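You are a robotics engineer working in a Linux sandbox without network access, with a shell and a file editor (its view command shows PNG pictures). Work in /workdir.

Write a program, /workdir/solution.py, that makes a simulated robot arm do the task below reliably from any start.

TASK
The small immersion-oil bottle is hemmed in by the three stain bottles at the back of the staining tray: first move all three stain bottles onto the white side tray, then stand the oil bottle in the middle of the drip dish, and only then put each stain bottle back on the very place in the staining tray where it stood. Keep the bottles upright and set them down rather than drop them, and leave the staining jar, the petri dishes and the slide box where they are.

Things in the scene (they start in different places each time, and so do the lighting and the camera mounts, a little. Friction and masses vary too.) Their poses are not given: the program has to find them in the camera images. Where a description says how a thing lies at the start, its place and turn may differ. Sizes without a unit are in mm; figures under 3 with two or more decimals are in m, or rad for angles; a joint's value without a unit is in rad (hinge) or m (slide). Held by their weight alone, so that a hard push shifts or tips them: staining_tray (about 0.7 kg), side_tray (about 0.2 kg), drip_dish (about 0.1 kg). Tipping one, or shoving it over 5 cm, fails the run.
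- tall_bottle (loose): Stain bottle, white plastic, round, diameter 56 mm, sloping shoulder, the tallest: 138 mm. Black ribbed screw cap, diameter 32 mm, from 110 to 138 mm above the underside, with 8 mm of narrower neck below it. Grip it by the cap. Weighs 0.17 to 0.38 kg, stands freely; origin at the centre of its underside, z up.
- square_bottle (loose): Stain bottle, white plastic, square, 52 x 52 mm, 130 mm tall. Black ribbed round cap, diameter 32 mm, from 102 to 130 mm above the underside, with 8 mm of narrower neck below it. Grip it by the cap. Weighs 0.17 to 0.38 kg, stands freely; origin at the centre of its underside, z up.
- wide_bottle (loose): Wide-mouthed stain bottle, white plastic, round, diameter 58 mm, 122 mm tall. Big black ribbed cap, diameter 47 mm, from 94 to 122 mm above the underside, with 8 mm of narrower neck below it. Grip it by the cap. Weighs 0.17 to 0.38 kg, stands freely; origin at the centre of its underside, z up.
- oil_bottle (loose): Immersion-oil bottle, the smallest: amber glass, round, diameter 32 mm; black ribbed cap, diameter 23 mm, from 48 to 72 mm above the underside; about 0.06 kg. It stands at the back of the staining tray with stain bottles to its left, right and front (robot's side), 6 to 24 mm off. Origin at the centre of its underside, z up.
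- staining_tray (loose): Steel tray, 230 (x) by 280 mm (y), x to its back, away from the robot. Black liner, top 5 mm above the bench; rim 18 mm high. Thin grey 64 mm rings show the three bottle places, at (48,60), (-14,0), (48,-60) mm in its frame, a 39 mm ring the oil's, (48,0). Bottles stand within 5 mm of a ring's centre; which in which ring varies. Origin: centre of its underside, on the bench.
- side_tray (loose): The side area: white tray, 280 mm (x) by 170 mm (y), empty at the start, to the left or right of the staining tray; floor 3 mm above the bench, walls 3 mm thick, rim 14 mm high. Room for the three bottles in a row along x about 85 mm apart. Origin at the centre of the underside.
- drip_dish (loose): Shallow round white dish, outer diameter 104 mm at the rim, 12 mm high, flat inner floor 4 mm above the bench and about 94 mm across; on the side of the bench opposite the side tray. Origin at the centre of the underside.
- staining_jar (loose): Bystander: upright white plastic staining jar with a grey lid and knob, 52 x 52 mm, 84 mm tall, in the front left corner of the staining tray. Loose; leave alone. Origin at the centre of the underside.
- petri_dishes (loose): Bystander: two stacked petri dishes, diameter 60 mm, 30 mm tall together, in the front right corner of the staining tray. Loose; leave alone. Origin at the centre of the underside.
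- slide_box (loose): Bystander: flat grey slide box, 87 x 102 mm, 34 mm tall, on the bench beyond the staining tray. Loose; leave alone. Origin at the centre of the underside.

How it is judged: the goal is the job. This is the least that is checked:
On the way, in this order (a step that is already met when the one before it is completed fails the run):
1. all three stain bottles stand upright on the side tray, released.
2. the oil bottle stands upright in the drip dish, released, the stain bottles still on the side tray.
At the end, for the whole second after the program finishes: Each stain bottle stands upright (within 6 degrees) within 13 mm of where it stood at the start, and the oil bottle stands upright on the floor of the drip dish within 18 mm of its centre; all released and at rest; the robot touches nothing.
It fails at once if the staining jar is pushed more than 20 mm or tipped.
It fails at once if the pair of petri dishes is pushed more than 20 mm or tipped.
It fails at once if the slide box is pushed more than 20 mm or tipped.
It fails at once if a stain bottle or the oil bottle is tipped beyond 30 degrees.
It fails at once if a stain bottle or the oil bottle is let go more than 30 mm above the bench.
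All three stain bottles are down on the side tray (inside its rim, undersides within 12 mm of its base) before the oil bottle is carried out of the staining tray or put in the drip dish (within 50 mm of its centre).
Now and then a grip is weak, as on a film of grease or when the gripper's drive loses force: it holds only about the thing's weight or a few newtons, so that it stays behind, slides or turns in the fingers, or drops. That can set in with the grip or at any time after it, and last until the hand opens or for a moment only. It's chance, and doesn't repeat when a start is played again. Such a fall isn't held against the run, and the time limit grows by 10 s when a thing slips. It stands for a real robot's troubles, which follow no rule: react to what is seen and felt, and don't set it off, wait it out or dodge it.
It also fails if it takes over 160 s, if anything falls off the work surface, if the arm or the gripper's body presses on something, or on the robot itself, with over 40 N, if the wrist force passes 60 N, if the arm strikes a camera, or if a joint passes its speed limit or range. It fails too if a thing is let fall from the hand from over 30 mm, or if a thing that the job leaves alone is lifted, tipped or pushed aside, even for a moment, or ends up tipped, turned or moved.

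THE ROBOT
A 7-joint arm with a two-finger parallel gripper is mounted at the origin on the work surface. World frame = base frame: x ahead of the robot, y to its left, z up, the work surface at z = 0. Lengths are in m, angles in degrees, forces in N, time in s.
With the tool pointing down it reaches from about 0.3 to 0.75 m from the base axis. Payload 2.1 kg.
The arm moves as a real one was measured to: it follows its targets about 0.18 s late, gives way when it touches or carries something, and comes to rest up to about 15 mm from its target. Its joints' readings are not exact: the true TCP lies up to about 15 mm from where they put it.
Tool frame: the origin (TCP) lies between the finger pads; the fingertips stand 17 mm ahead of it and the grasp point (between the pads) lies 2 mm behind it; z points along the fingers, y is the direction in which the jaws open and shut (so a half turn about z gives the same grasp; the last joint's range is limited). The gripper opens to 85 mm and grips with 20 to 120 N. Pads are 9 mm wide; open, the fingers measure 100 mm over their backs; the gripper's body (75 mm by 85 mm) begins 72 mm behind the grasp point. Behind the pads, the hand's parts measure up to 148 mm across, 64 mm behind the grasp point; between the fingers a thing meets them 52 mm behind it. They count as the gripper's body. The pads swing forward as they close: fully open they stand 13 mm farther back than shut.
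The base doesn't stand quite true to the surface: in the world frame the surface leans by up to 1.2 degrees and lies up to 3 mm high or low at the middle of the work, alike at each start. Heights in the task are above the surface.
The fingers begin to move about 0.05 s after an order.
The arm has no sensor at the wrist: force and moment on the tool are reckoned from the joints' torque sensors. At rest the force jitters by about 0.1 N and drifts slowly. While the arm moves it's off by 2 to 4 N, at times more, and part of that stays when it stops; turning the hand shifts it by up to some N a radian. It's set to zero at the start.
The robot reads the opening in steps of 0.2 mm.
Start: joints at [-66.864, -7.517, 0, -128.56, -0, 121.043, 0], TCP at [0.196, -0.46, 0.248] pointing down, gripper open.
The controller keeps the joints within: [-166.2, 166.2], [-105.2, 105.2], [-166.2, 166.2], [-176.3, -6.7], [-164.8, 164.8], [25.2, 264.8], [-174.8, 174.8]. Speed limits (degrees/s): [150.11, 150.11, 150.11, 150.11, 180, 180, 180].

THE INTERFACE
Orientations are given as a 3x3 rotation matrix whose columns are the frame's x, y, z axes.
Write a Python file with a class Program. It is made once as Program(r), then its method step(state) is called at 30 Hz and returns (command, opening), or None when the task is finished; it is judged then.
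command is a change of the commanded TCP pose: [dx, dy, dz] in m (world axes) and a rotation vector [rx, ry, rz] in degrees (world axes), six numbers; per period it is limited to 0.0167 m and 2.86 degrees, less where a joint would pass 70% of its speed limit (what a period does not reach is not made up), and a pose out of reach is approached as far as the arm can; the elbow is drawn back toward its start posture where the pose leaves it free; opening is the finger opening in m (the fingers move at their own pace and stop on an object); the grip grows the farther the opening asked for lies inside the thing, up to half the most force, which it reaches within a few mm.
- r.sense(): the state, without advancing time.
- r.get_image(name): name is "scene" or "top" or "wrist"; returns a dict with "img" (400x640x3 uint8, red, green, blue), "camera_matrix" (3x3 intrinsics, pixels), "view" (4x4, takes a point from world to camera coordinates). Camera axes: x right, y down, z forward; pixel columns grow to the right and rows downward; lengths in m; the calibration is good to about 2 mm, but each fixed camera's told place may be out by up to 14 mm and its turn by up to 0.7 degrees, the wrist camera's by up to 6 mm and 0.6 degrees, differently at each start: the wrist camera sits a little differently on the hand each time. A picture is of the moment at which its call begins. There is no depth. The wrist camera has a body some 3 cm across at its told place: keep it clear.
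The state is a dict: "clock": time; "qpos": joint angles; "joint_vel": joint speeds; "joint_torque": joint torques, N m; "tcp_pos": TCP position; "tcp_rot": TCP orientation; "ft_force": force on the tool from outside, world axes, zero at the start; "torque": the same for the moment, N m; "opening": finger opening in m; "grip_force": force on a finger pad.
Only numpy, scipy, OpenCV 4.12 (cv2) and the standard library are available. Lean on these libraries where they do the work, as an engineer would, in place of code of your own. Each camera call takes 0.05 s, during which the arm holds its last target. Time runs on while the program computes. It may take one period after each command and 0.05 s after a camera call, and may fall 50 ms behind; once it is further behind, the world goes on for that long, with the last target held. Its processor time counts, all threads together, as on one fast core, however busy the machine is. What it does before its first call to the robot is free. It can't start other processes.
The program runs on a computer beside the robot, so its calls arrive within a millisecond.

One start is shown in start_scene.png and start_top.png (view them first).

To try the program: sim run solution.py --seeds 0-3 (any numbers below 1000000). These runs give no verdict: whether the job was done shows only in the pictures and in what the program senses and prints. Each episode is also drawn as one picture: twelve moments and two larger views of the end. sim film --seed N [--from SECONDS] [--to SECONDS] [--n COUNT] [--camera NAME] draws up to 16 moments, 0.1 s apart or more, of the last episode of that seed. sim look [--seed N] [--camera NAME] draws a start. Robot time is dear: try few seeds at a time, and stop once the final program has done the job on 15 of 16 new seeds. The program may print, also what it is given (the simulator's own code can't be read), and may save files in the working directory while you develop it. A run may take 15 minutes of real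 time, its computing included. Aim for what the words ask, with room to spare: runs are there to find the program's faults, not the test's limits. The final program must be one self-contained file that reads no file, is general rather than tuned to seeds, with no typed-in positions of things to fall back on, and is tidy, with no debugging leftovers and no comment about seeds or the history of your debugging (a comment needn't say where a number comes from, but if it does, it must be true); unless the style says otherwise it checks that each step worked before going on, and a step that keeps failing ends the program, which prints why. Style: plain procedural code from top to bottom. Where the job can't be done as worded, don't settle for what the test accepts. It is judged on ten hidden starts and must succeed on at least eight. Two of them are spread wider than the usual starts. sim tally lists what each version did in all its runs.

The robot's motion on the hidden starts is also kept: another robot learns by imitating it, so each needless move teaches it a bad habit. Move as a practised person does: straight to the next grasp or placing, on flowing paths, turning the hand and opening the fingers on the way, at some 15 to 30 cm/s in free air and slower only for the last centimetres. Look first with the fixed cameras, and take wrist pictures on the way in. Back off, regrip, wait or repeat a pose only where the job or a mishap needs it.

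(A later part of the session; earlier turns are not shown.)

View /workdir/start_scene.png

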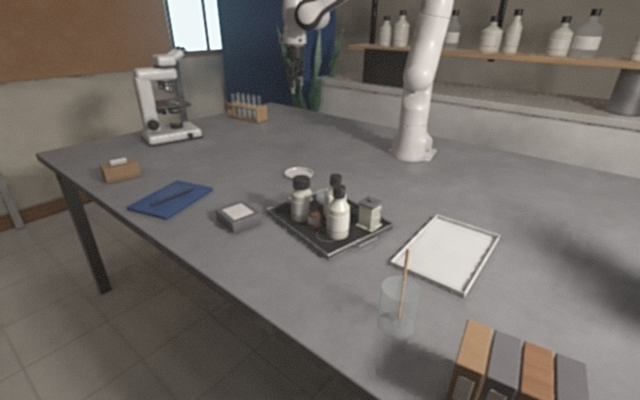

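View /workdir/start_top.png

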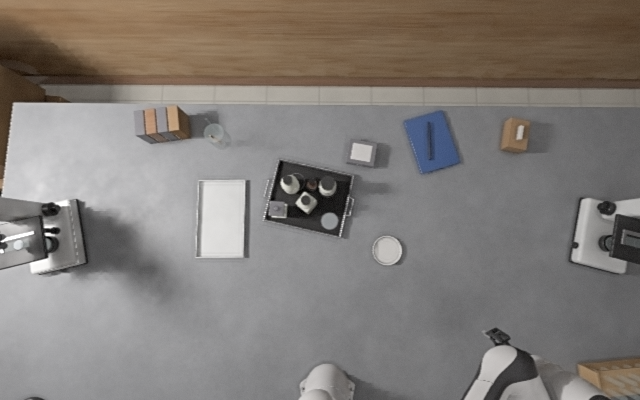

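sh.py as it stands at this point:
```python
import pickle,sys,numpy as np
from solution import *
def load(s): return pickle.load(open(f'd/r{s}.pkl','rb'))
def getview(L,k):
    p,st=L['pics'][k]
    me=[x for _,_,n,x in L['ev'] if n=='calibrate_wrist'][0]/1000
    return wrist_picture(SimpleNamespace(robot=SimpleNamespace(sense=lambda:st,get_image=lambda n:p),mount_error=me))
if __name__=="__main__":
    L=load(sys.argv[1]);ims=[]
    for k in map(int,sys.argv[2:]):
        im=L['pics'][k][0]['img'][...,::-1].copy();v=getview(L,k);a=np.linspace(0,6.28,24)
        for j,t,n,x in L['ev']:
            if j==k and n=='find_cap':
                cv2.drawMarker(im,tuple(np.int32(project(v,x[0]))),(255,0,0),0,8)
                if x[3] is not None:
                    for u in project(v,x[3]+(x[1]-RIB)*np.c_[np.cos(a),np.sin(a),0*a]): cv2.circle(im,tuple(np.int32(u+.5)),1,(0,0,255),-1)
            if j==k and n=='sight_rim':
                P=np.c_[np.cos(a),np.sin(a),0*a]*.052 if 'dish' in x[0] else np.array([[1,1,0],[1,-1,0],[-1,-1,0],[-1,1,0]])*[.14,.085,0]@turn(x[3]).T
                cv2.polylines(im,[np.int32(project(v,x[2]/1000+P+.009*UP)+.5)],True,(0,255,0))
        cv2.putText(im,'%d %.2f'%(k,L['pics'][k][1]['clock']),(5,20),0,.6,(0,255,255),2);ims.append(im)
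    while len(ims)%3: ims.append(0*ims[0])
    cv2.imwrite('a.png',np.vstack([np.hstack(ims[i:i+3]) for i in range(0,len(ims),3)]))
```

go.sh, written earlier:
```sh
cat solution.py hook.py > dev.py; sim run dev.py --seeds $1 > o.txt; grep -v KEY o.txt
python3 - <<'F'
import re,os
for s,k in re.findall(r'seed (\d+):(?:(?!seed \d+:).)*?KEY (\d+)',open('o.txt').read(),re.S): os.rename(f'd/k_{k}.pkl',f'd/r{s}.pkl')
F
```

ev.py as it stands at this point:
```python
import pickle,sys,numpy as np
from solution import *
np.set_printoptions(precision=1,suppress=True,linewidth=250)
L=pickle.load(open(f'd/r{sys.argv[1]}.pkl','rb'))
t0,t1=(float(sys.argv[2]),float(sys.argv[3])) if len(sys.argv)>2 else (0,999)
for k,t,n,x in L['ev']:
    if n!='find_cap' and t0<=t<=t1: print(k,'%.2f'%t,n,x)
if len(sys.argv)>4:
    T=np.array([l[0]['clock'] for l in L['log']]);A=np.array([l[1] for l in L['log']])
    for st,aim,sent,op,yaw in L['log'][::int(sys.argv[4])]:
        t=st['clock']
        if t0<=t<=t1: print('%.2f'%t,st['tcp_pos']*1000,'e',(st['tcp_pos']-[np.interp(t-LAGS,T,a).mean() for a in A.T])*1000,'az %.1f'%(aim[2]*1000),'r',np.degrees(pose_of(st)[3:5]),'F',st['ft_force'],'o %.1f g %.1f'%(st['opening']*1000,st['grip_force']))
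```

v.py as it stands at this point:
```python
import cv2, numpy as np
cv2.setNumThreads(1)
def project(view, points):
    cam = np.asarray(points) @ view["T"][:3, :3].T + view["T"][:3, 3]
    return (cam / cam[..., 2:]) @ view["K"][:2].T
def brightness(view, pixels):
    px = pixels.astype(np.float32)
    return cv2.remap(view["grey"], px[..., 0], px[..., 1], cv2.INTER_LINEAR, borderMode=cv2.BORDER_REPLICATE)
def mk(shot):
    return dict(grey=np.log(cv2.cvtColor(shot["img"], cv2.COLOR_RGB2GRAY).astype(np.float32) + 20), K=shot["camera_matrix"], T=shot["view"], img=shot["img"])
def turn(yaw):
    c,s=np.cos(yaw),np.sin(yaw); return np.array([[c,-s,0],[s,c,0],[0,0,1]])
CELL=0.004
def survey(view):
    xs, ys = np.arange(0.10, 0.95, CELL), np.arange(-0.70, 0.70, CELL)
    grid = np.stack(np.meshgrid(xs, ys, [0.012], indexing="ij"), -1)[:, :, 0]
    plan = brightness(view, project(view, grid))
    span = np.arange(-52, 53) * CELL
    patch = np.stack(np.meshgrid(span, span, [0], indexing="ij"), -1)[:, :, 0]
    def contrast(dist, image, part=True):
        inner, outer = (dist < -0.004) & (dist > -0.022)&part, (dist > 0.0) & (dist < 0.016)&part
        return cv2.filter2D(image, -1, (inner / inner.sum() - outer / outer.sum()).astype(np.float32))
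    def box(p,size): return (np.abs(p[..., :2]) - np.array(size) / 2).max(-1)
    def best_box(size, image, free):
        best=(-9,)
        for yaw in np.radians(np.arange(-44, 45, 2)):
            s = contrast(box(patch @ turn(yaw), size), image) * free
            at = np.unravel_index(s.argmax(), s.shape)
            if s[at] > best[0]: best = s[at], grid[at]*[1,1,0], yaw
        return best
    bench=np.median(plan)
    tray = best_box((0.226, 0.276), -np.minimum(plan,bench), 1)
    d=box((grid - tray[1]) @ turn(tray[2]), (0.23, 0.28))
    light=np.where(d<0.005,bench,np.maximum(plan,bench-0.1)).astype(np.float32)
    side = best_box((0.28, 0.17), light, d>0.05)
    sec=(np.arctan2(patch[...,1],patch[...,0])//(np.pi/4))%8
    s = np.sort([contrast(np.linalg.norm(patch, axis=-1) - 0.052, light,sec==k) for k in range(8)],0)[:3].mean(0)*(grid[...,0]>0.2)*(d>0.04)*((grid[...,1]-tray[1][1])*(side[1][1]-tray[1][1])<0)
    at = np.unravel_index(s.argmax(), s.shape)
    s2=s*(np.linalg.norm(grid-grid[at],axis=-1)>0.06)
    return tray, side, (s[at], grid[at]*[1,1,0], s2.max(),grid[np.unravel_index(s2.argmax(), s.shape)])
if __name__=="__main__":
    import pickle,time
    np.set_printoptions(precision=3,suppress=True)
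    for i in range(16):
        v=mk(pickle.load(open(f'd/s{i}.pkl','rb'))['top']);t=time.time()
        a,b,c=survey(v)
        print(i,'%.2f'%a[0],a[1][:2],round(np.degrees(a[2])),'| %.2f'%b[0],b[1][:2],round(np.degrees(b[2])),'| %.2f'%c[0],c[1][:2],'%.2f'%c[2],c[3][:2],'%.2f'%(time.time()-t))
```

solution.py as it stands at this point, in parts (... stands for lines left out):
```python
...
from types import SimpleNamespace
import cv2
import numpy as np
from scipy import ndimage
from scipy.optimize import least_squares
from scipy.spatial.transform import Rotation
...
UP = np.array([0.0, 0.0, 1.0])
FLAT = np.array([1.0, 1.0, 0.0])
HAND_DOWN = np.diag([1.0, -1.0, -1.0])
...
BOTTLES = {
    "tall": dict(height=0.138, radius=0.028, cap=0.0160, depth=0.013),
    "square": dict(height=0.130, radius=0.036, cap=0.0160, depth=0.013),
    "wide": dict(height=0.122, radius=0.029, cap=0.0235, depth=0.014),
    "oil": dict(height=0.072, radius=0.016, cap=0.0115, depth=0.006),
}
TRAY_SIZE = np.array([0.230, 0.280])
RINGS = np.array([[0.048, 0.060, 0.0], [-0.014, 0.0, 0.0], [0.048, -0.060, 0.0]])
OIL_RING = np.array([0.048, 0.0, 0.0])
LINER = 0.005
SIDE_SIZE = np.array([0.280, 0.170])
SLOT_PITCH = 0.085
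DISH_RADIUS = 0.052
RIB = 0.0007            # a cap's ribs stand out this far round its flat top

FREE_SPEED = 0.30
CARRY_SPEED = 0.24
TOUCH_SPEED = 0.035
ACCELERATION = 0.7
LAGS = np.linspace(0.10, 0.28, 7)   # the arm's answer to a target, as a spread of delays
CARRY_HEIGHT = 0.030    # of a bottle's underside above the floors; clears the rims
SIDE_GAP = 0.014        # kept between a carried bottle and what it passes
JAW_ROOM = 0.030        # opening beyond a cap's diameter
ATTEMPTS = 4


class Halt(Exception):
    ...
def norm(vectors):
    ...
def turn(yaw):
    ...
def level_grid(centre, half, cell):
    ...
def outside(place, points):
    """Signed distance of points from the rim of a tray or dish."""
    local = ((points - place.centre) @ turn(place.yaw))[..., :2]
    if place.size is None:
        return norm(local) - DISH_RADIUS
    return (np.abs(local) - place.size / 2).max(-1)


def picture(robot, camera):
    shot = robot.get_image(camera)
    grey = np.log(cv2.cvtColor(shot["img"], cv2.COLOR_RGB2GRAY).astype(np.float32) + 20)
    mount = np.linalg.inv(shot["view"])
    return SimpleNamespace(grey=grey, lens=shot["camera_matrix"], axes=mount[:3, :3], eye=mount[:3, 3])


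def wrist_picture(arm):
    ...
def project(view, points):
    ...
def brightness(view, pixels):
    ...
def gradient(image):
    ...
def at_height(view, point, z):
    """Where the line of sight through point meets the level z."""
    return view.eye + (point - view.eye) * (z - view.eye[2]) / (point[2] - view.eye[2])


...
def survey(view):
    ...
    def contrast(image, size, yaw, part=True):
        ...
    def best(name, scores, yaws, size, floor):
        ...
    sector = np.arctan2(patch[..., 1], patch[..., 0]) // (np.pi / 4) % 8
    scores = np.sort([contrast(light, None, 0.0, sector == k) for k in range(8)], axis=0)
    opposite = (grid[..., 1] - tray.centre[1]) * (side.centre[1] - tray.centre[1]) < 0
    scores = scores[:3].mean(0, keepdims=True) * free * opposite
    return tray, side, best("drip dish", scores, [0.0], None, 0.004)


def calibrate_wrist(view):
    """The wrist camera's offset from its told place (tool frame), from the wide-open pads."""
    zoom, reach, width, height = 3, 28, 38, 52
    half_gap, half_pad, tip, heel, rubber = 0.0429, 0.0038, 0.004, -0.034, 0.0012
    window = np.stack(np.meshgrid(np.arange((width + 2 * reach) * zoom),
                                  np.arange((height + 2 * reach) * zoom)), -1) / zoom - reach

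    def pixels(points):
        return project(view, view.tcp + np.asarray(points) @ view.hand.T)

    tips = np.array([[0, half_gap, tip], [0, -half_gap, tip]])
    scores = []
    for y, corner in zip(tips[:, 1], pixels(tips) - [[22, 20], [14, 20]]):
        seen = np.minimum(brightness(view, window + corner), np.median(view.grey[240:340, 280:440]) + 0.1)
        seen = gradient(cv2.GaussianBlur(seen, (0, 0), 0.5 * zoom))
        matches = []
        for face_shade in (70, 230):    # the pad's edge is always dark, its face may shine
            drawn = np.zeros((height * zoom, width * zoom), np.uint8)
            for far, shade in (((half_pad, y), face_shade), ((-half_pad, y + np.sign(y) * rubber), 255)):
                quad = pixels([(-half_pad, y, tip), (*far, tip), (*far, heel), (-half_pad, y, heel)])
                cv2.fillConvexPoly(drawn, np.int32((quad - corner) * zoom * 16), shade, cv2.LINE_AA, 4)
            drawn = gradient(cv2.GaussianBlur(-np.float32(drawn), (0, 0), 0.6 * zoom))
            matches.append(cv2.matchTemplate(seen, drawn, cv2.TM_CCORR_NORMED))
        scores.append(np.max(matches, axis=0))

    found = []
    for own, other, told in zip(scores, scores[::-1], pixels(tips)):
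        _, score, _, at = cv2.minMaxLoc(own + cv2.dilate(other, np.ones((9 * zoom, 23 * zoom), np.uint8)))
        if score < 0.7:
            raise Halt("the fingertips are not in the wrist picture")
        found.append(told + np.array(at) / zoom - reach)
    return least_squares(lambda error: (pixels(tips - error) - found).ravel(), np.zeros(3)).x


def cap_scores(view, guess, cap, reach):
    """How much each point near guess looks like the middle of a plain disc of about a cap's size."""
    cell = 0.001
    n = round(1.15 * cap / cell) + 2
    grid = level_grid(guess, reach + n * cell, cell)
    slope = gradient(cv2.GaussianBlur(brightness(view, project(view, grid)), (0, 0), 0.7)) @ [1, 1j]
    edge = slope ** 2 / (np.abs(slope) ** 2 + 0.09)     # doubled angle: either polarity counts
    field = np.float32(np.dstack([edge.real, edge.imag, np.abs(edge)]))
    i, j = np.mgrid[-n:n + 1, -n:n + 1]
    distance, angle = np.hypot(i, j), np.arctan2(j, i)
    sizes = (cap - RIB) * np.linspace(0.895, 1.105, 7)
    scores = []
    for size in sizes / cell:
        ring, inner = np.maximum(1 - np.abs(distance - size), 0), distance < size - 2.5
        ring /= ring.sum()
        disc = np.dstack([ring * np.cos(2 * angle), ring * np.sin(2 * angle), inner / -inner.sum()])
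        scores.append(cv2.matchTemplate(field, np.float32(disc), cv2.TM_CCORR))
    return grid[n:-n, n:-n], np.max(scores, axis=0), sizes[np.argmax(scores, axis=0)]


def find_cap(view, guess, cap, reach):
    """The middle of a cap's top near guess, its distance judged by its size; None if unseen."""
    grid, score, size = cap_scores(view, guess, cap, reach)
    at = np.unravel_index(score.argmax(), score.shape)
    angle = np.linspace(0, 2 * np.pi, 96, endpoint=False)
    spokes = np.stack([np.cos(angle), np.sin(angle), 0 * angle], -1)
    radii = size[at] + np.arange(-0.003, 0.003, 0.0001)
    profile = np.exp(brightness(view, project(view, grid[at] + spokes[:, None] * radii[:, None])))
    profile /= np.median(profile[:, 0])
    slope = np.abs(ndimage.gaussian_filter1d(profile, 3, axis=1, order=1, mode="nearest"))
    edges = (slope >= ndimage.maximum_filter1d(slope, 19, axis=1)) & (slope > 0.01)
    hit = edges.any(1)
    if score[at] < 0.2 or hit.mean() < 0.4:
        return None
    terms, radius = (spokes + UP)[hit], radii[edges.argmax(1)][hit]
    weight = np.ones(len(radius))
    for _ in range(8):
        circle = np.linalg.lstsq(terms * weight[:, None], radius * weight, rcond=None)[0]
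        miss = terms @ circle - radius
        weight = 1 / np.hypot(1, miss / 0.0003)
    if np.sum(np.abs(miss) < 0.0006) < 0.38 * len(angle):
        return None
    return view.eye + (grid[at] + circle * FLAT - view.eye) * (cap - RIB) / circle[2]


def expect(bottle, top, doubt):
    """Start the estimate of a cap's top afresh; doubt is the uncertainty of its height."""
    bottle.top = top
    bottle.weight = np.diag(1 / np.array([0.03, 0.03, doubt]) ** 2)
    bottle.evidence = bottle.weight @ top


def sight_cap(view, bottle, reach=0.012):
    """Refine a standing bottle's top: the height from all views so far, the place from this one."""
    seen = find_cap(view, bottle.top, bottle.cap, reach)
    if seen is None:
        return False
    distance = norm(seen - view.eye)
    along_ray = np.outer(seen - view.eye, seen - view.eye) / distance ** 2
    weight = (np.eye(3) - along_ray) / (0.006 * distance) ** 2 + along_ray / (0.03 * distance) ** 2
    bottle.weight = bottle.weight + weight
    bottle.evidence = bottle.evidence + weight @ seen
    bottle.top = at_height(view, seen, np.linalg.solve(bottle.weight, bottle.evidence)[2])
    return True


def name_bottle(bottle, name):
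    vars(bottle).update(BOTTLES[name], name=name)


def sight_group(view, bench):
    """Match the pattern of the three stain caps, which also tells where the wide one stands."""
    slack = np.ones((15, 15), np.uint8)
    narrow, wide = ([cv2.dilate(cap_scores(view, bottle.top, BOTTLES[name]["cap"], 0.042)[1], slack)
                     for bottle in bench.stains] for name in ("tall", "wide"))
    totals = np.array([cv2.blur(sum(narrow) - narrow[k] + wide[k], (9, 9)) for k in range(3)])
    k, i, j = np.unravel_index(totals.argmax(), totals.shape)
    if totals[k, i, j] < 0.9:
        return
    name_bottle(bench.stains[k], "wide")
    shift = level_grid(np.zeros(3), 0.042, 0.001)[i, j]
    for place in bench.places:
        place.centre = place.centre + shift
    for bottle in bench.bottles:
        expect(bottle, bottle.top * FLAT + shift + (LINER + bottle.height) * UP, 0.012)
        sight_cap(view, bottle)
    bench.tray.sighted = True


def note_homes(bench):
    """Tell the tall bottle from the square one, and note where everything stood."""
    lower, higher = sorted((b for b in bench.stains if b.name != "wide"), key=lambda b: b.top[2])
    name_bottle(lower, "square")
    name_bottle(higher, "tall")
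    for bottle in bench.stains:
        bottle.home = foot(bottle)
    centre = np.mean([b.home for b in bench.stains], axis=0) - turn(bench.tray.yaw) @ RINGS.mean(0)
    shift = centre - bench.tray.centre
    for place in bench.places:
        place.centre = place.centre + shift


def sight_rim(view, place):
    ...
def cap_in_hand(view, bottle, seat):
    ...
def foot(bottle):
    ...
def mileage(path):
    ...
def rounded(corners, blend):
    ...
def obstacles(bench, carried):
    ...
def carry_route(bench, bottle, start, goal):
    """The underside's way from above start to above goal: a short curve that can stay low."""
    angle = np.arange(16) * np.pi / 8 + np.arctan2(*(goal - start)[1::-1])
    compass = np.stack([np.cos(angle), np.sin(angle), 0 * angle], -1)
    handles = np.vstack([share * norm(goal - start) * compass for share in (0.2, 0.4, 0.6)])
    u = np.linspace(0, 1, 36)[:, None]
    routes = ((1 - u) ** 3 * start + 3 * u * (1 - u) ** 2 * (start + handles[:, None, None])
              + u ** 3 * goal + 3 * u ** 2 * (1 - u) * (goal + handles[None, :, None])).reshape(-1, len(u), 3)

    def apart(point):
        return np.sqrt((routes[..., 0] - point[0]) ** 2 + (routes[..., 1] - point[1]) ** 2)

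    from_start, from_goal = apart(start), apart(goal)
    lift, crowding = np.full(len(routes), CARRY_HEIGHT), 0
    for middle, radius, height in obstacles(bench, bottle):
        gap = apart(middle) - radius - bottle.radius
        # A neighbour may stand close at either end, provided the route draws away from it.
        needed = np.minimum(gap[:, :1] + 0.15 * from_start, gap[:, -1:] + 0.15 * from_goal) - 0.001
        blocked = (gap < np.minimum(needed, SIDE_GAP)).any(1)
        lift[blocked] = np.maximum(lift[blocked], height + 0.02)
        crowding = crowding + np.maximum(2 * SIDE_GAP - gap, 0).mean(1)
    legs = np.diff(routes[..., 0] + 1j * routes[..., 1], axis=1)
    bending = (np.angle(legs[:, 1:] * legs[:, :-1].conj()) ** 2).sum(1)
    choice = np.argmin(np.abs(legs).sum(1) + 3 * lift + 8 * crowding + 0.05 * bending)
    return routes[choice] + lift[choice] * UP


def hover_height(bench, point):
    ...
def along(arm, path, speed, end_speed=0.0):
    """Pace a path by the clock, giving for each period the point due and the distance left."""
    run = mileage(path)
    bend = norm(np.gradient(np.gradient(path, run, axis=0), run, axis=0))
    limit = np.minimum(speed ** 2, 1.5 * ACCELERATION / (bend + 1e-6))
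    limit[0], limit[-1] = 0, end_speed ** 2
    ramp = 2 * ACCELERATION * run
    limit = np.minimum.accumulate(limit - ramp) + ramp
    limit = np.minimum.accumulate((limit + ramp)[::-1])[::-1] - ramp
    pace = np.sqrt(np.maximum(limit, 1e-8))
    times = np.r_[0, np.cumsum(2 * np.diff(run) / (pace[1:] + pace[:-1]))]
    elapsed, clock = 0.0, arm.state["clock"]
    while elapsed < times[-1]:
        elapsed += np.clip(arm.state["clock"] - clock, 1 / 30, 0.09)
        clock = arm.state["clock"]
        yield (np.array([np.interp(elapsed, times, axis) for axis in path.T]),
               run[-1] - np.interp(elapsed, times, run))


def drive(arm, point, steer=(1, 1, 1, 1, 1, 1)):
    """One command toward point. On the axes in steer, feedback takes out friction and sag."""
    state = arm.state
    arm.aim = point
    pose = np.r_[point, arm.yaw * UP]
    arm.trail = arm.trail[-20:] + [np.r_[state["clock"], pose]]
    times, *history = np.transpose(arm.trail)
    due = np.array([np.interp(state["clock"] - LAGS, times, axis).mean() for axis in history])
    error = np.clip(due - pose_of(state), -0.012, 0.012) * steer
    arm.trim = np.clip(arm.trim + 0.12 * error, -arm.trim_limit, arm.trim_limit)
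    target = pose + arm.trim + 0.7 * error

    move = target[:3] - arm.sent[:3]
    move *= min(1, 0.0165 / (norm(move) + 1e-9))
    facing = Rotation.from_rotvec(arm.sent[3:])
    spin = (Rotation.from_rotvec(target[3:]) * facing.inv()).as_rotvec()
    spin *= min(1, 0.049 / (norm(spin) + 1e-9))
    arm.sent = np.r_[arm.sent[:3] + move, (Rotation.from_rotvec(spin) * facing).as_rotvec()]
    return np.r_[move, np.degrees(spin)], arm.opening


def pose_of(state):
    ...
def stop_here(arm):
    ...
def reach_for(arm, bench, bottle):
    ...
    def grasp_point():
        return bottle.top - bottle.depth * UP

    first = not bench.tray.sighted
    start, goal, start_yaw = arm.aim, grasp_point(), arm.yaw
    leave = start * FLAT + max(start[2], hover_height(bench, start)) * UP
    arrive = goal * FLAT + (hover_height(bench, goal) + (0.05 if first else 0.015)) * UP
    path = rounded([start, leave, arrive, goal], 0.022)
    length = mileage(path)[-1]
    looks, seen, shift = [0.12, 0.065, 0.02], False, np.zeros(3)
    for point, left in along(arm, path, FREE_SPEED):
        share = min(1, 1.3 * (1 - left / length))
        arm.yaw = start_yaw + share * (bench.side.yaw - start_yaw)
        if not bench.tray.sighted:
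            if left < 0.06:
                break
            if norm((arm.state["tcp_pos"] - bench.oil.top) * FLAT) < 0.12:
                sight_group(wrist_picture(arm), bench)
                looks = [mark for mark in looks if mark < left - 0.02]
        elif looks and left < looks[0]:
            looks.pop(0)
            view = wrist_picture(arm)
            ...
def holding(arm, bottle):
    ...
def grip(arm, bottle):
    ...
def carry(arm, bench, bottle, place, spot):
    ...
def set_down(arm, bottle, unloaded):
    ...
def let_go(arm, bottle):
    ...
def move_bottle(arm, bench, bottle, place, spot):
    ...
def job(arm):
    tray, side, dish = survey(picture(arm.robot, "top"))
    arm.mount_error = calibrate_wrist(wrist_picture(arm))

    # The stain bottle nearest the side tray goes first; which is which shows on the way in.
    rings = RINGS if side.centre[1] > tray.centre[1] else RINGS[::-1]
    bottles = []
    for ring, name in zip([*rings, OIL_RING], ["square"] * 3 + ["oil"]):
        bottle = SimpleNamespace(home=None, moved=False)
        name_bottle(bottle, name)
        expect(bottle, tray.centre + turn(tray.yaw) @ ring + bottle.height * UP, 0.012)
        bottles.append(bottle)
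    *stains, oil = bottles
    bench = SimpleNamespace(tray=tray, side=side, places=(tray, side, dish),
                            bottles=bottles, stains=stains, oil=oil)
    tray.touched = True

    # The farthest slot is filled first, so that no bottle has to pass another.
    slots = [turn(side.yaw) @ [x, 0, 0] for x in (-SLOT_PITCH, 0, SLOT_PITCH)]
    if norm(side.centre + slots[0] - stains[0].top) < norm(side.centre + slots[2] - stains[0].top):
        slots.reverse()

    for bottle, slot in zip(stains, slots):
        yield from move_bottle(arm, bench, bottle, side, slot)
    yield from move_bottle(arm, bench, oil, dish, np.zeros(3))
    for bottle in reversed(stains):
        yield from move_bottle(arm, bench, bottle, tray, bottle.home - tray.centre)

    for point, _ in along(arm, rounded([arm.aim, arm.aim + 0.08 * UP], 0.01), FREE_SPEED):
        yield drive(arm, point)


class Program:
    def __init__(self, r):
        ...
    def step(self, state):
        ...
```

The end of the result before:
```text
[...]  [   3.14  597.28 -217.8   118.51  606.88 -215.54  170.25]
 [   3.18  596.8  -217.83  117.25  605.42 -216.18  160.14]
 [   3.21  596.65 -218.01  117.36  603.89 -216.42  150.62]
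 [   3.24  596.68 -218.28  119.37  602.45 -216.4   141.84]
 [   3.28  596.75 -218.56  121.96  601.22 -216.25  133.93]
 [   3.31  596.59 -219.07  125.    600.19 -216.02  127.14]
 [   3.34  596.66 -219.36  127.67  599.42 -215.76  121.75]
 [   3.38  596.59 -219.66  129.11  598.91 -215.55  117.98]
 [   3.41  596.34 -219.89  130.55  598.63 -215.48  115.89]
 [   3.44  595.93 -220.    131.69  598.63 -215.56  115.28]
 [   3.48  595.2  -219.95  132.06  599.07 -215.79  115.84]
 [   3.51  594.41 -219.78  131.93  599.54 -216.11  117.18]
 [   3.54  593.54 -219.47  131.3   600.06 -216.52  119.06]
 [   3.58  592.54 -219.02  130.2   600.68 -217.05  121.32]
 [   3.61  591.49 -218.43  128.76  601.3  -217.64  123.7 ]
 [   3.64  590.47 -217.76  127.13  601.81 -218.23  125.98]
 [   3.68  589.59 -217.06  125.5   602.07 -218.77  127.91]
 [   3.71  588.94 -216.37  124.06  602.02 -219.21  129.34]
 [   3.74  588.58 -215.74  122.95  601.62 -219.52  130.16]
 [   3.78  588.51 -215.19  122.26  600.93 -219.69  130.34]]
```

```bash
cd /workdir; cat > ed.py <<'E'
import re
class Ed:
    def __enter__(s): s.t=open('solution.py').read(); return s
    def __exit__(s,e,*a):
        if e is None: open('solution.py','w').write(s.t)
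    def sub(s,a,b):
        assert s.t.count(a)==1,(s.t.count(a),a); s.t=s.t.replace(a,b)
    def fn(s,name,new):
        m=re.search(r'^def %s\(.*?(?=\n\n\n)'%name,s.t,re.S|re.M); s.t=s.t[:m.start()]+new.strip('\n')+s.t[m.end()+(0 if new else 3):]
E
python3 - <<'E'
from ed import Ed
with Ed() as e:
    e.fn('cap_scores','''
def cap_scores(view, guess, cap, reach, cell):
    """How much each point near guess looks like the middle of a plain disc of about a cap's size."""
    n = round(1.1 * cap / cell) + 1
    grid = level_grid(guess, (round(reach / cell) + n) * cell, cell)
    plan = cv2.GaussianBlur(brightness(view, project(view, grid)), (0, 0), 0.6)
    down, right = cv2.split(gradient(plan))
    power = down ** 2 + right ** 2
    # Edge directions are doubled, so that a cap may be darker or lighter than what lies behind it.
    field = np.dstack([down ** 2 - right ** 2, 2 * down * right, power]) / (power + 0.12)[..., None]
    i, j = np.mgrid[-n:n + 1, -n:n + 1]
    distance, angle = np.hypot(i, j), np.arctan2(j, i)
    sizes = (cap - RIB) * np.linspace(0.91, 1.09, 5)
    scores = []
    for size in sizes / cell:
        ring, inner = np.maximum(1 - np.abs(distance - size), 0), distance < size - 2.5
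        ring /= ring.sum()
        disc = np.dstack([ring * np.cos(2 * angle), ring * np.sin(2 * angle), inner / -inner.sum()])
        scores.append(cv2.matchTemplate(field, np.float32(disc), cv2.TM_CCORR))
    core = np.float32(distance < 0.7 * cap / cell)
    mean, square = (cv2.matchTemplate(image, core / core.sum(), cv2.TM_CCORR) for image in (plan, plan ** 2))
    mottle = np.sqrt(np.abs(square - mean ** 2))
    return grid[n:-n, n:-n], np.max(scores, axis=0) - 1.5 * mottle, sizes[np.argmax(scores, axis=0)]
''')
    e.sub("cap_scores(view, guess, cap, reach)\n    at","cap_scores(view, guess, cap, reach, cap / 14)\n    at")
    e.fn('sight_group','''
def sight_group(view, bench):
    """Match the pattern of the three stain caps, which also tells where the wide one stands."""
    reach, cell = 0.046, 0.002
    slack = cv2.getStructuringElement(cv2.MORPH_ELLIPSE, (21, 21))
    narrow, wide = ([cv2.dilate(cap_scores(view, bottle.top, BOTTLES[name]["cap"], reach, cell)[1], slack)
                     for bottle in bench.stains] for name in ("tall", "wide"))
    totals = np.array([sum(narrow) - narrow[k] + wide[k] for k in range(3)])
    if totals.max() < 0.8:
        return
    k = totals.max((1, 2)).argmax()
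    name_bottle(bench.stains[k], "wide")
    shift = level_grid(np.zeros(3), reach, cell)[totals[k] > totals.max() - 0.05].mean(0)
    for place in bench.places:
        place.centre = place.centre + shift
    for bottle in bench.bottles:
        expect(bottle, bottle.top * FLAT + shift + (LINER + bottle.height) * UP, 0.012)
        sight_cap(view, bottle, 0.024)
    bench.tray.sighted = True
''')
    e.sub('''LAGS = np.linspace(0.10, 0.28, 7)   # the arm's answer to a target, as a spread of delays
''','''DELAYS = (0.11, 0.075, 0.11, 0.11, 0.11, 0.11)  # per pose axis, before the arm answers a target
LAGS = np.arange(0.005, 0.7, 0.01)
RESPONSE = np.exp(-6 * LAGS) * np.sin(9 * LAGS)  # the arm's answer from then on
''')
    e.sub("trail[-20:]","trail[-26:]")
    e.sub('''np.array([np.interp(state["clock"] - LAGS, times, axis).mean() for axis in history])''','''[np.average(axis[np.searchsorted(times[1:], state["clock"] - delay - LAGS)], weights=RESPONSE)
           for axis, delay in zip(history, DELAYS)]''')
    e.sub("0.12 * error","0.09 * error");e.sub("0.7 * error","0.25 * error")
    e.sub("ACCELERATION = 0.7","ACCELERATION = 0.55")
    e.sub("    limit[0], limit[-1]","    limit = np.minimum(limit, (end_speed + 0.04 + 3.5 * (run[-1] - run)) ** 2)\n    limit[0], limit[-1]")
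s=open('ev.py').read().replace("[np.interp(t-LAGS,T,a).mean() for a in A.T]","[np.average(a[np.searchsorted(T[1:],t-d-LAGS)],weights=RESPONSE) for a,d in zip(A.T,DELAYS)]");open('ev.py','w').write(s)
E
cat > t3.py <<'E'
from sh import *
import time
np.set_printoptions(precision=1,suppress=True,linewidth=250)
L=load(0)
top=lambda p:picture(SimpleNamespace(get_image=lambda n:p),'top')
for k in(2,3,4):
    tray,side,dish=survey(top(L['pics'][0][0]));B=[]
    for ring,name in zip([*RINGS[::-1],OIL_RING],["square"]*3+["oil"]):
        b=SimpleNamespace();name_bottle(b,name);expect(b,tray.centre+turn(tray.yaw)@ring+b.height*UP,.012);B.append(b)
    bench=SimpleNamespace(tray=tray,places=[tray],bottles=B,stains=B[:3]);v=getview(L,k)
    print([[round(float(cap_scores(v,b.top,c,.046,.002)[1].max()),2) for b in B[:3]] for c in(.016,.0235)])
    t=time.time();sight_group(v,bench);print(time.time()-t,tray.centre*1000,[(b.name,b.top*1000) for b in B])
ims=[]
for k in(2,3):
    v=getview(L,k);g=level_grid(np.zeros(3),.16,.0005)@turn(tray.yaw).T+tray.centre;im=cv2.remap(L['pics'][k][0]['img'],np.float32(project(v,g)),None,1)[::-1,::-1,::-1].copy()
    im[::40,::4]=(0,255,0);im[::4,::40]=(0,255,0);ims.append(im)
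cv2.imwrite('a.png',np.hstack(ims));ims=[]
for i in range(15):
    p=pickle.load(open(f'd/s{i}.pkl','rb'))['top'];v=top(p);tray=survey(v)[0]
    g=level_grid(.05*UP,.16,.001)@turn(tray.yaw).T+tray.centre;im=cv2.remap(p['img'],np.float32(project(v,g)),None,2)[::-1,::-1,::-1].copy()
    for y in(-100,100): cv2.circle(im,(160+y,160+75),40,(0,255,0))
    for r in RINGS:
        q=(at_height(v,tray.centre+turn(tray.yaw)@r+.13*UP,.055)-tray.centre)@turn(tray.yaw)*1000;cv2.circle(im,(int(160-q[1]),int(160-q[0])),2,(0,0,255),-1)
    ims.append(im)
cv2.imwrite('b.png',np.vstack([np.hstack(ims[i:i+5]) for i in(0,5,10)]))
E
python3 t3.py
```

View /workdir/a.png

View /workdir/b.png

```text
[[0.58, 0.49, 0.36], [0.18, 0.02, 0.5]]
0.06341338157653809 [ 575.6 -136.7    5. ] [('square', array([ 614.8, -211. ,  142.1])), ('square', array([ 553.6, -139.8,  134.6])), ('wide', array([636.1, -73.6, 124.5])), ('oil', array([ 622.2, -147.9,   77. ]))]
[[0.43, 0.53, 0.3], [0.16, 0.01, 0.56]]
0.06202268600463867 [ 575.1 -136.8    5. ] [('square', array([ 613.3, -211.2,  145.2])), ('square', array([ 553.8, -139.3,  133.3])), ('wide', array([635.7, -74.9, 126.3])), ('oil', array([ 629.4, -151. ,   80.9]))]
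[[0.48, 0.52, 0.33], [0.19, -0.03, 0.6]]
0.06184029579162598 [ 573.6 -136.6    5. ] [('square', array([ 612.8, -210.8,  145.3])), ('square', array([ 553.3, -138.6,  132.2])), ('wide', array([635.7, -74.2, 125.8])), ('oil', array([ 630.7, -148.7,   75.2]))]
```

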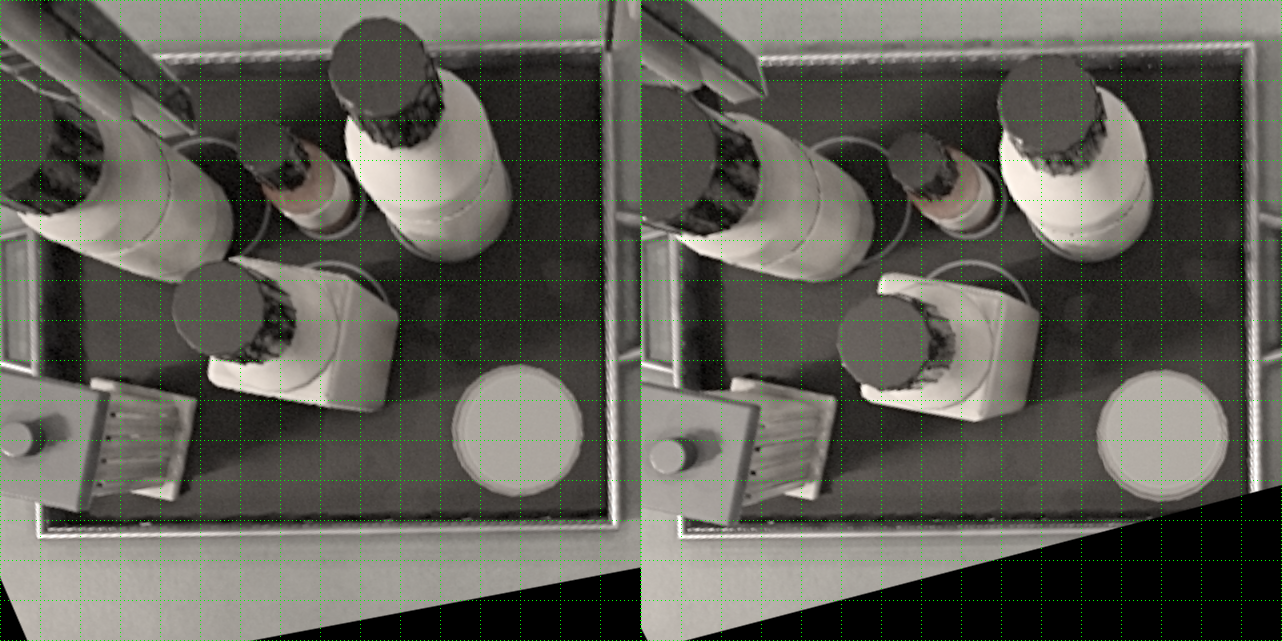

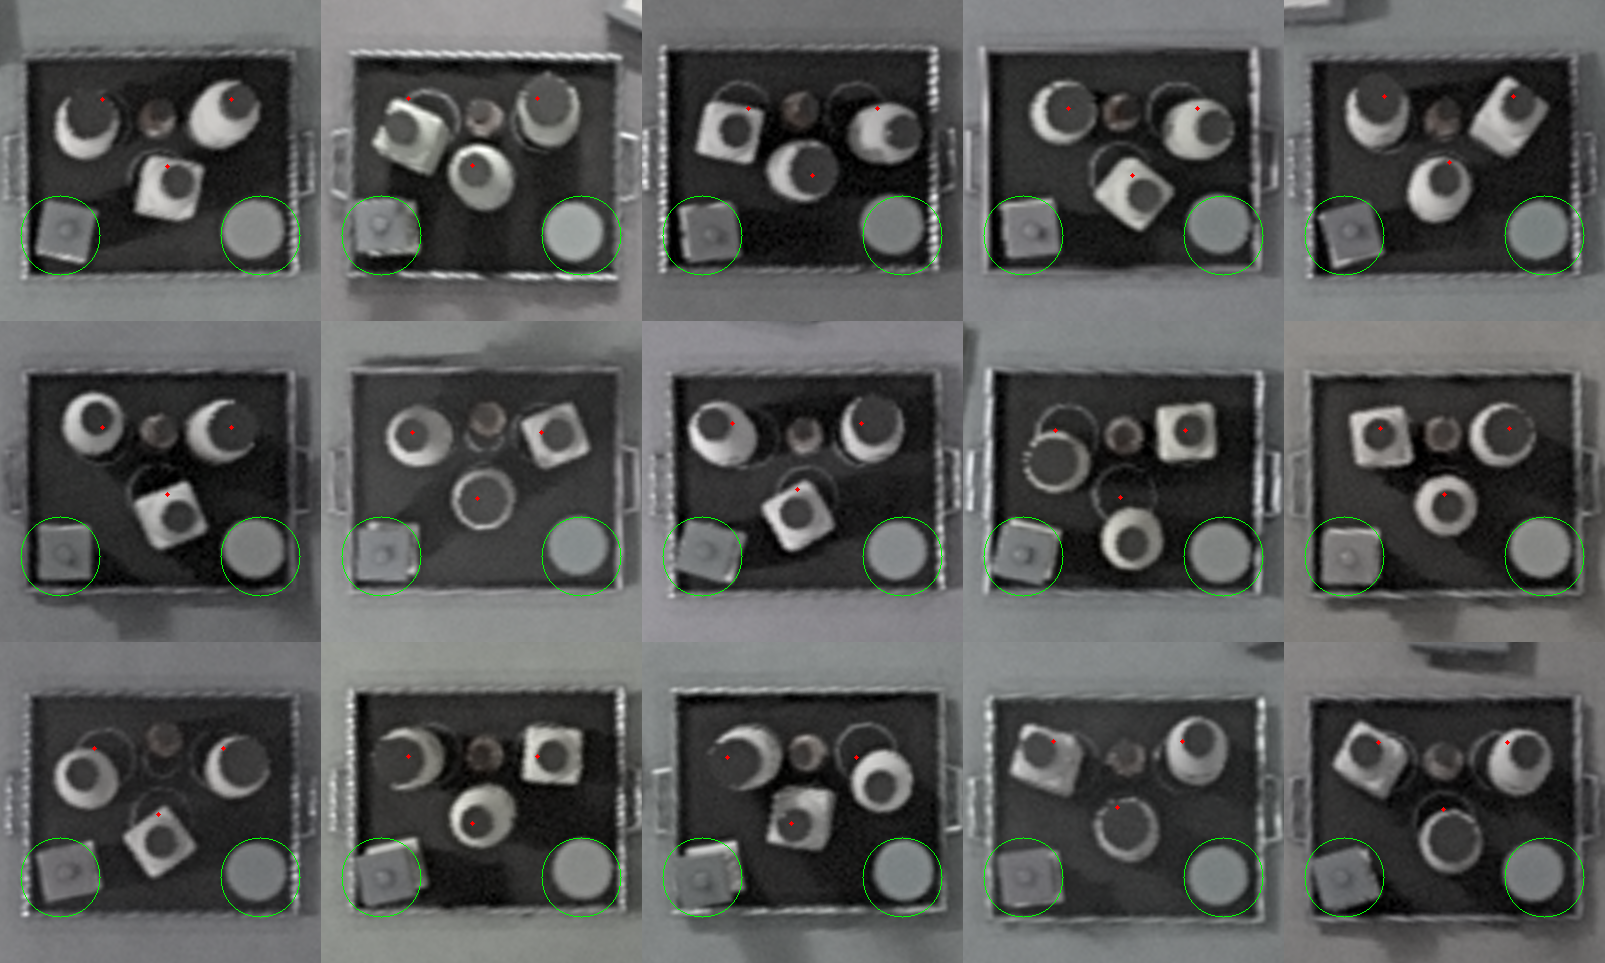

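```bash
cd /workdir; python3 - <<'E'
from ed import Ed
with Ed() as e:
    e.sub('def calibrate_wrist(','''def find_stains(view, tray):
    """Where the three stain bottles stand, from their white bodies and dark caps in the top picture."""
    cell, level = 0.002, 0.09 * UP
    grid = level_grid(tray.centre + level, 0.2, cell)
    plan = np.exp(brightness(view, project(view, grid)))
    plan[outside(tray, at_height(view, grid, 0.018)) > -0.009] = np.percentile(plan, 10)
    patch = level_grid(tray.centre + level, 0.05, cell)

    def silhouette(radius, low, high):
        return np.any([norm((at_height(view, patch, z) - tray.centre) * FLAT) < radius
                       for z in np.linspace(low, high, 6)], axis=0)

    scores = []
    for kind in (BOTTLES["tall"], BOTTLES["wide"]):
        neck = kind["height"] - 0.03
        white = silhouette(0.029, 0.04, neck - 0.01) & ~silhouette(kind["cap"], neck, neck + 0.035)
        black = silhouette(0.038, 0.04, neck) & ~white
        scores.append(cv2.filter2D(plan, -1, np.float32(white / white.sum() - black / black.sum())))
    score = np.max(scores, axis=0) * (outside(tray, grid) < -0.025)
    for middle, radius, _ in bystanders(tray)[:2]:
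        score[norm((grid - middle) * FLAT) < radius + 0.015] = 0
    feet = []
    for _ in range(3):
        if score.max() < 12:
            raise Halt("the top picture does not show three stain bottles")
        feet.append(grid[np.unravel_index(score.argmax(), score.shape)] - level)
        score[norm(grid - level - feet[-1]) < 0.054] = 0
    return feet


def calibrate_wrist(''')
    e.sub("(point[2] - view.eye[2])","(point[..., 2:] - view.eye[2])")
    e.fn('obstacles','')
    e.sub('def picture(','''def bystanders(tray):
    """Middle, radius and height of the zones kept clear for the things to be left alone."""
    x, y = TRAY_SIZE / 2 - 0.043
    zones = [((-x, y, 0), 0.040, 0.084),                        # front left corner: the jar
             ((-x, -y, 0), 0.035, 0.030),                       # front right corner: the petri dishes
             ((TRAY_SIZE[0] / 2 + 0.30, 0, 0), 0.29, 0.034)]    # beyond the tray: the slide box
    return [(tray.centre + turn(tray.yaw) @ local, radius, height) for local, radius, height in zones]


def picture(''')
    e.sub("    for middle, radius, height in obstacles(bench, bottle):","    others = [(b.top, b.radius + (0 if b.sighted else 0.015), b.height) for b in bench.bottles if b is not bottle]\n    for middle, radius, height in others + bystanders(bench.tray):")
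    e.sub("RINGS = np.array([[0.048, 0.060, 0.0], [-0.014, 0.0, 0.0], [0.048, -0.060, 0.0]])\n","")
    e.sub("def sight_cap(view, bottle, reach=0.012):","def sight_cap(view, bottle):")
    e.sub("""bottle.cap, reach)
    if seen is None:
        return False
""","""bottle.cap, 0.014 if bottle.sighted else 0.028)
    if seen is None or abs(seen[2] - bottle.top[2]) > 0.1 * (view.eye[2] - seen[2]):
        return False
    bottle.sighted = True
""")
    e.sub("sight_cap(view, bottle, 0.024)","sight_cap(view, bottle)")
    e.sub("(21, 21)","(13, 13)")
    e.sub("""    centre = np.mean([b.home for b in bench.stains], axis=0) - turn(bench.tray.yaw) @ RINGS.mean(0)
    shift = centre - bench.tray.centre
""","""    shift = np.mean([b.home - b.in_tray for b in bench.stains], axis=0) - bench.tray.centre
""")
    e.sub("""    tray, side, dish = survey(picture(arm.robot, "top"))
""","""    overview = picture(arm.robot, "top")
    tray, side, dish = survey(overview)
""")
    e.sub("    rings = RINGS if side.centre[1] > tray.centre[1] else RINGS[::-1]\n","    feet = sorted(find_stains(overview, tray), key=lambda spot: abs(spot[1] - side.centre[1]))\n")
    e.sub("for ring, name in zip([*rings, OIL_RING]","for spot, name in zip([*feet, tray.centre + turn(tray.yaw) @ OIL_RING]")
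    e.sub("moved=False)","moved=False, sighted=False, in_tray=spot - tray.centre)")
    e.sub("tray.centre + turn(tray.yaw) @ ring + bottle","spot + bottle")
E
cat > t4.py <<'E'
from sh import *
top=lambda p:picture(SimpleNamespace(get_image=lambda n:p),'top');ims=[]
for i in range(15):
    p=pickle.load(open(f'd/s{i+1}.pkl','rb'))['top'];v=top(p);tray=survey(v)[0]
    g=level_grid(.05*UP,.16,.001)@turn(tray.yaw).T+tray.centre;im=cv2.remap(p['img'],np.float32(project(v,g)),None,2)[::-1,::-1,::-1].copy()
    for r in find_stains(v,tray):
        q=(at_height(v,r+.125*UP,.055)-tray.centre)@turn(tray.yaw)*1000;cv2.circle(im,(int(160-q[1]),int(160-q[0])),2,(0,0,255),-1)
    ims.append(im)
cv2.imwrite('b.png',np.vstack([np.hstack(ims[i:i+5]) for i in(0,5,10)]))
E
python3 t4.py; bash go.sh 0; python3 ev.py 0
```

View /workdir/b.png

```text
seed 0: ran (49.3 s, 0.72 s of it while the program computed)
  peaks (forces smoothed over 0.04 s; joint_speed as a share of its limit): {'wrist_N': 8.09, 'joint_speed': 0.43}
  printed:
    7.4 tall side tray True [4.  2.8 0.6]
    13.4 square side tray True [ 9.6 -1.8 -2.2]
    20.1 wide side tray True [12.9 -1.5 -1.2]
    26.6 oil drip dish False [6.  2.5 4.1]
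    34.3 wide staining tray True [-5.4  0.3  4.9]
    40.9 square staining tray False [-6.4  3.   2.7]
    46.9 tall staining tray True [-5.3  2.4  3.5]
seed 0 drawn, picture: /workdir/pics/film_20_0.png
1 run
0 0.00 survey [(array([ 586., -124.,    5.]), -13.5), (array([ 538., -420.,    3.]), 0.0), (array([602., 288.,   4.]), 0.0)]
1 0.53 calibrate_wrist [-4.2  2.7  2.1]
2 2.47 sight_cap ('square', True, array([ 615. , -211. ,  142.2]))
2 2.47 sight_cap ('square', True, array([ 553.4, -140. ,  135.3]))
2 2.47 sight_cap ('wide', True, array([637.2, -72. , 122.6]))
2 2.47 sight_cap ('oil', False, array([ 631.7, -152. ,   77. ]))
2 2.47 sight_group [array([ 585. , -140.8,    5. ]), array([ 537. , -436.8,    3. ]), array([601. , 271.2,   4. ])]
3 2.82 sight_cap ('square', True, array([ 613.4, -210.5,  144.2]))
3 2.82 sight_cap ('square', True, array([ 553.6, -139.2,  134.1]))
3 2.82 sight_cap ('wide', True, array([637. , -72.6, 123.3]))
3 2.82 sight_cap ('oil', True, array([ 629.1, -150.8,   81.2]))
4 3.10 sight_cap ('square', True, array([ 613.4, -209.8,  144.5]))
4 3.10 sight_cap ('square', True, array([ 553.1, -138. ,  133.7]))
4 3.10 sight_cap ('wide', True, array([636.2, -71.6, 123.9]))
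4 3.10 sight_cap ('oil', True, array([ 628.8, -149.7,   81.1]))
4 3.10 note_homes [array([ 584.9, -136.5,    4. ]), array([ 536.9, -432.5,    2. ]), array([600.9, 275.5,   3. ]), ('tall', array([ 613.4, -209.8,    6.5])), ('square', array([ 553.1, -138. ,    3.7])), ('wide', array([636.2, -71.6,   1.9])), ('oil', array([ 628.8, -149.7,    9.1]))]
4 3.10 carry_route ('tall', 30, 275, 275)
5 5.18 cap_in_hand (array([  0.1,   0.3, -12.7]), None)
6 5.67 cap_in_hand (array([  0.1,   0.3, -12.7]), None)
7 5.82 cap_in_hand (array([  0.1,   0.3, -12.7]), None)
7 5.82 sight_rim ('side tray', True, array([ 530.9, -448.5,    2. ]), np.float64(0.0))
8 6.13 cap_in_hand (array([  0.1,   0.3, -12.7]), None)
8 6.13 sight_rim ('side tray', True, array([ 530.9, -448.5,    2. ]), np.float64(0.0))
9 6.62 cap_in_hand (array([  0.1,   0.3, -12.7]), None)
10 7.37 sight_cap ('tall', True, array([ 449.9, -445.6,  140.7]))
11 8.85 sight_cap ('square', True, array([ 554.3, -135.7,  131.9]))
12 9.13 sight_cap ('square', True, array([ 556.1, -138. ,  133.9]))
13 9.42 sight_cap ('square', True, array([ 556.2, -137.8,  134.9]))
13 9.42 carry_route ('square', 50, 323, 312)
14 10.87 cap_in_hand (array([  0.5,   0.8, -15.6]), None)
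15 11.35 cap_in_hand (array([  0.5,   0.8, -15.6]), None)
16 11.83 cap_in_hand (array([  0.5,   0.8, -15.6]), None)
17 12.32 cap_in_hand (array([  0.5,   0.8, -15.6]), None)
18 12.80 cap_in_hand (array([  0.5,   0.8, -15.6]), None)
19 13.38 sight_cap ('square', True, array([ 540.5, -450.2,  130.4]))
20 15.13 sight_cap ('wide', False, array([636.2, -71.6, 123.9]))
21 15.42 sight_cap ('wide', True, array([638.8, -71.9, 125. ]))
22 15.73 sight_cap ('wide', True, array([638.9, -72. , 125.9]))
22 15.73 carry_route ('wide', 30, 440, 377)
23 17.18 cap_in_hand (array([ -0.5,   0.3, -13.9]), None)
24 17.67 cap_in_hand (array([ -0.5,   0.3, -13.9]), None)
25 18.12 cap_in_hand (array([ -0.5,   0.3, -13.9]), None)
26 18.57 cap_in_hand (array([ -0.5,   0.3, -13.9]), None)
27 19.05 cap_in_hand (array([ -0.5,   0.3, -13.9]), None)
28 20.03 sight_cap ('wide', True, array([ 628.8, -450. ,  123.4]))
29 21.55 sight_cap ('oil', True, array([ 627.9, -149.2,   79.7]))
30 21.83 sight_cap ('oil', True, array([ 630.1, -147. ,   78.5]))
31 22.12 sight_cap ('oil', True, array([ 631.4, -146. ,   77.6]))
31 22.12 carry_route ('oil', 30, 423, 423)
32 23.70 cap_in_hand (array([-1.7,  0.4, -5.4]), None)
33 24.18 cap_in_hand (array([-1.7,  0.4, -5.4]), None)
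34 24.67 cap_in_hand (array([-1.7,  0.4, -5.4]), None)
35 24.95 cap_in_hand (array([-1.7,  0.4, -5.4]), None)
35 24.95 sight_rim ('drip dish', True, array([600.9, 289.5,   3. ]), 0.0)
36 25.27 cap_in_hand (array([-1.7,  0.4, -5.4]), None)
36 25.27 sight_rim ('drip dish', True, array([602.9, 291.5,   3. ]), 0.0)
37 25.75 cap_in_hand (array([-1.7,  0.4, -5.4]), None)
38 26.50 sight_cap ('oil', False, array([609. , 294. ,  79.2]))
39 29.45 sight_cap ('wide', True, array([ 627.6, -455.5,  126.3]))
40 29.77 sight_cap ('wide', True, array([ 625.6, -453.5,  126.8]))
41 30.05 sight_cap ('wide', True, array([ 625.1, -452.2,  127.2]))
41 30.05 carry_route ('wide', 30, 380, 380)
42 31.77 cap_in_hand (array([  0.8,   1.3, -12.9]), None)
43 32.25 cap_in_hand (array([  0.8,   1.3, -12.9]), np.float64(-3.1))
44 32.70 cap_in_hand (array([  0.8,   1.3, -12.9]), None)
45 33.18 cap_in_hand (array([  0.8,   1.3, -12.9]), np.float64(-2.9))
46 33.67 cap_in_hand (array([  0.8,   1.3, -12.9]), np.float64(-2.9))
47 34.28 sight_cap ('wide', True, array([633.5, -71.7, 130.8]))
48 36.00 sight_cap ('square', True, array([ 539. , -455.4,  133.6]))
49 36.35 sight_cap ('square', True, array([ 537.1, -453.4,  134. ]))
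50 36.63 sight_cap ('square', True, array([ 536.8, -452.5,  134.2]))
50 36.63 carry_route ('square', 30, 331, 315)
51 38.45 cap_in_hand (array([ -0.6,   0.9, -11.3]), None)
52 38.93 cap_in_hand (array([ -0.6,   0.9, -11.3]), None)
53 39.42 cap_in_hand (array([ -0.6,   0.9, -11.3]), None)
54 39.90 cap_in_hand (array([ -0.6,   0.9, -11.3]), None)
55 40.85 sight_cap ('square', False, array([ 549.8, -134.9,  137.7]))
56 42.30 sight_cap ('tall', True, array([ 449.7, -449.4,  142.7]))
57 42.62 sight_cap ('tall', True, array([ 447.8, -447.8,  143. ]))
58 42.90 sight_cap ('tall', True, array([ 446.7, -447.3,  143.2]))
58 42.90 carry_route ('tall', 30, 290, 290)
59 44.82 cap_in_hand (array([ -0.9,   0.5, -11.4]), None)
60 45.30 cap_in_hand (array([ -0.9,   0.5, -11.4]), None)
61 45.78 cap_in_hand (array([ -0.9,   0.5, -11.4]), None)
62 46.27 cap_in_hand (array([ -0.9,   0.5, -11.4]), None)
63 46.82 sight_cap ('tall', True, array([ 608.1, -207.4,  148. ]))
```

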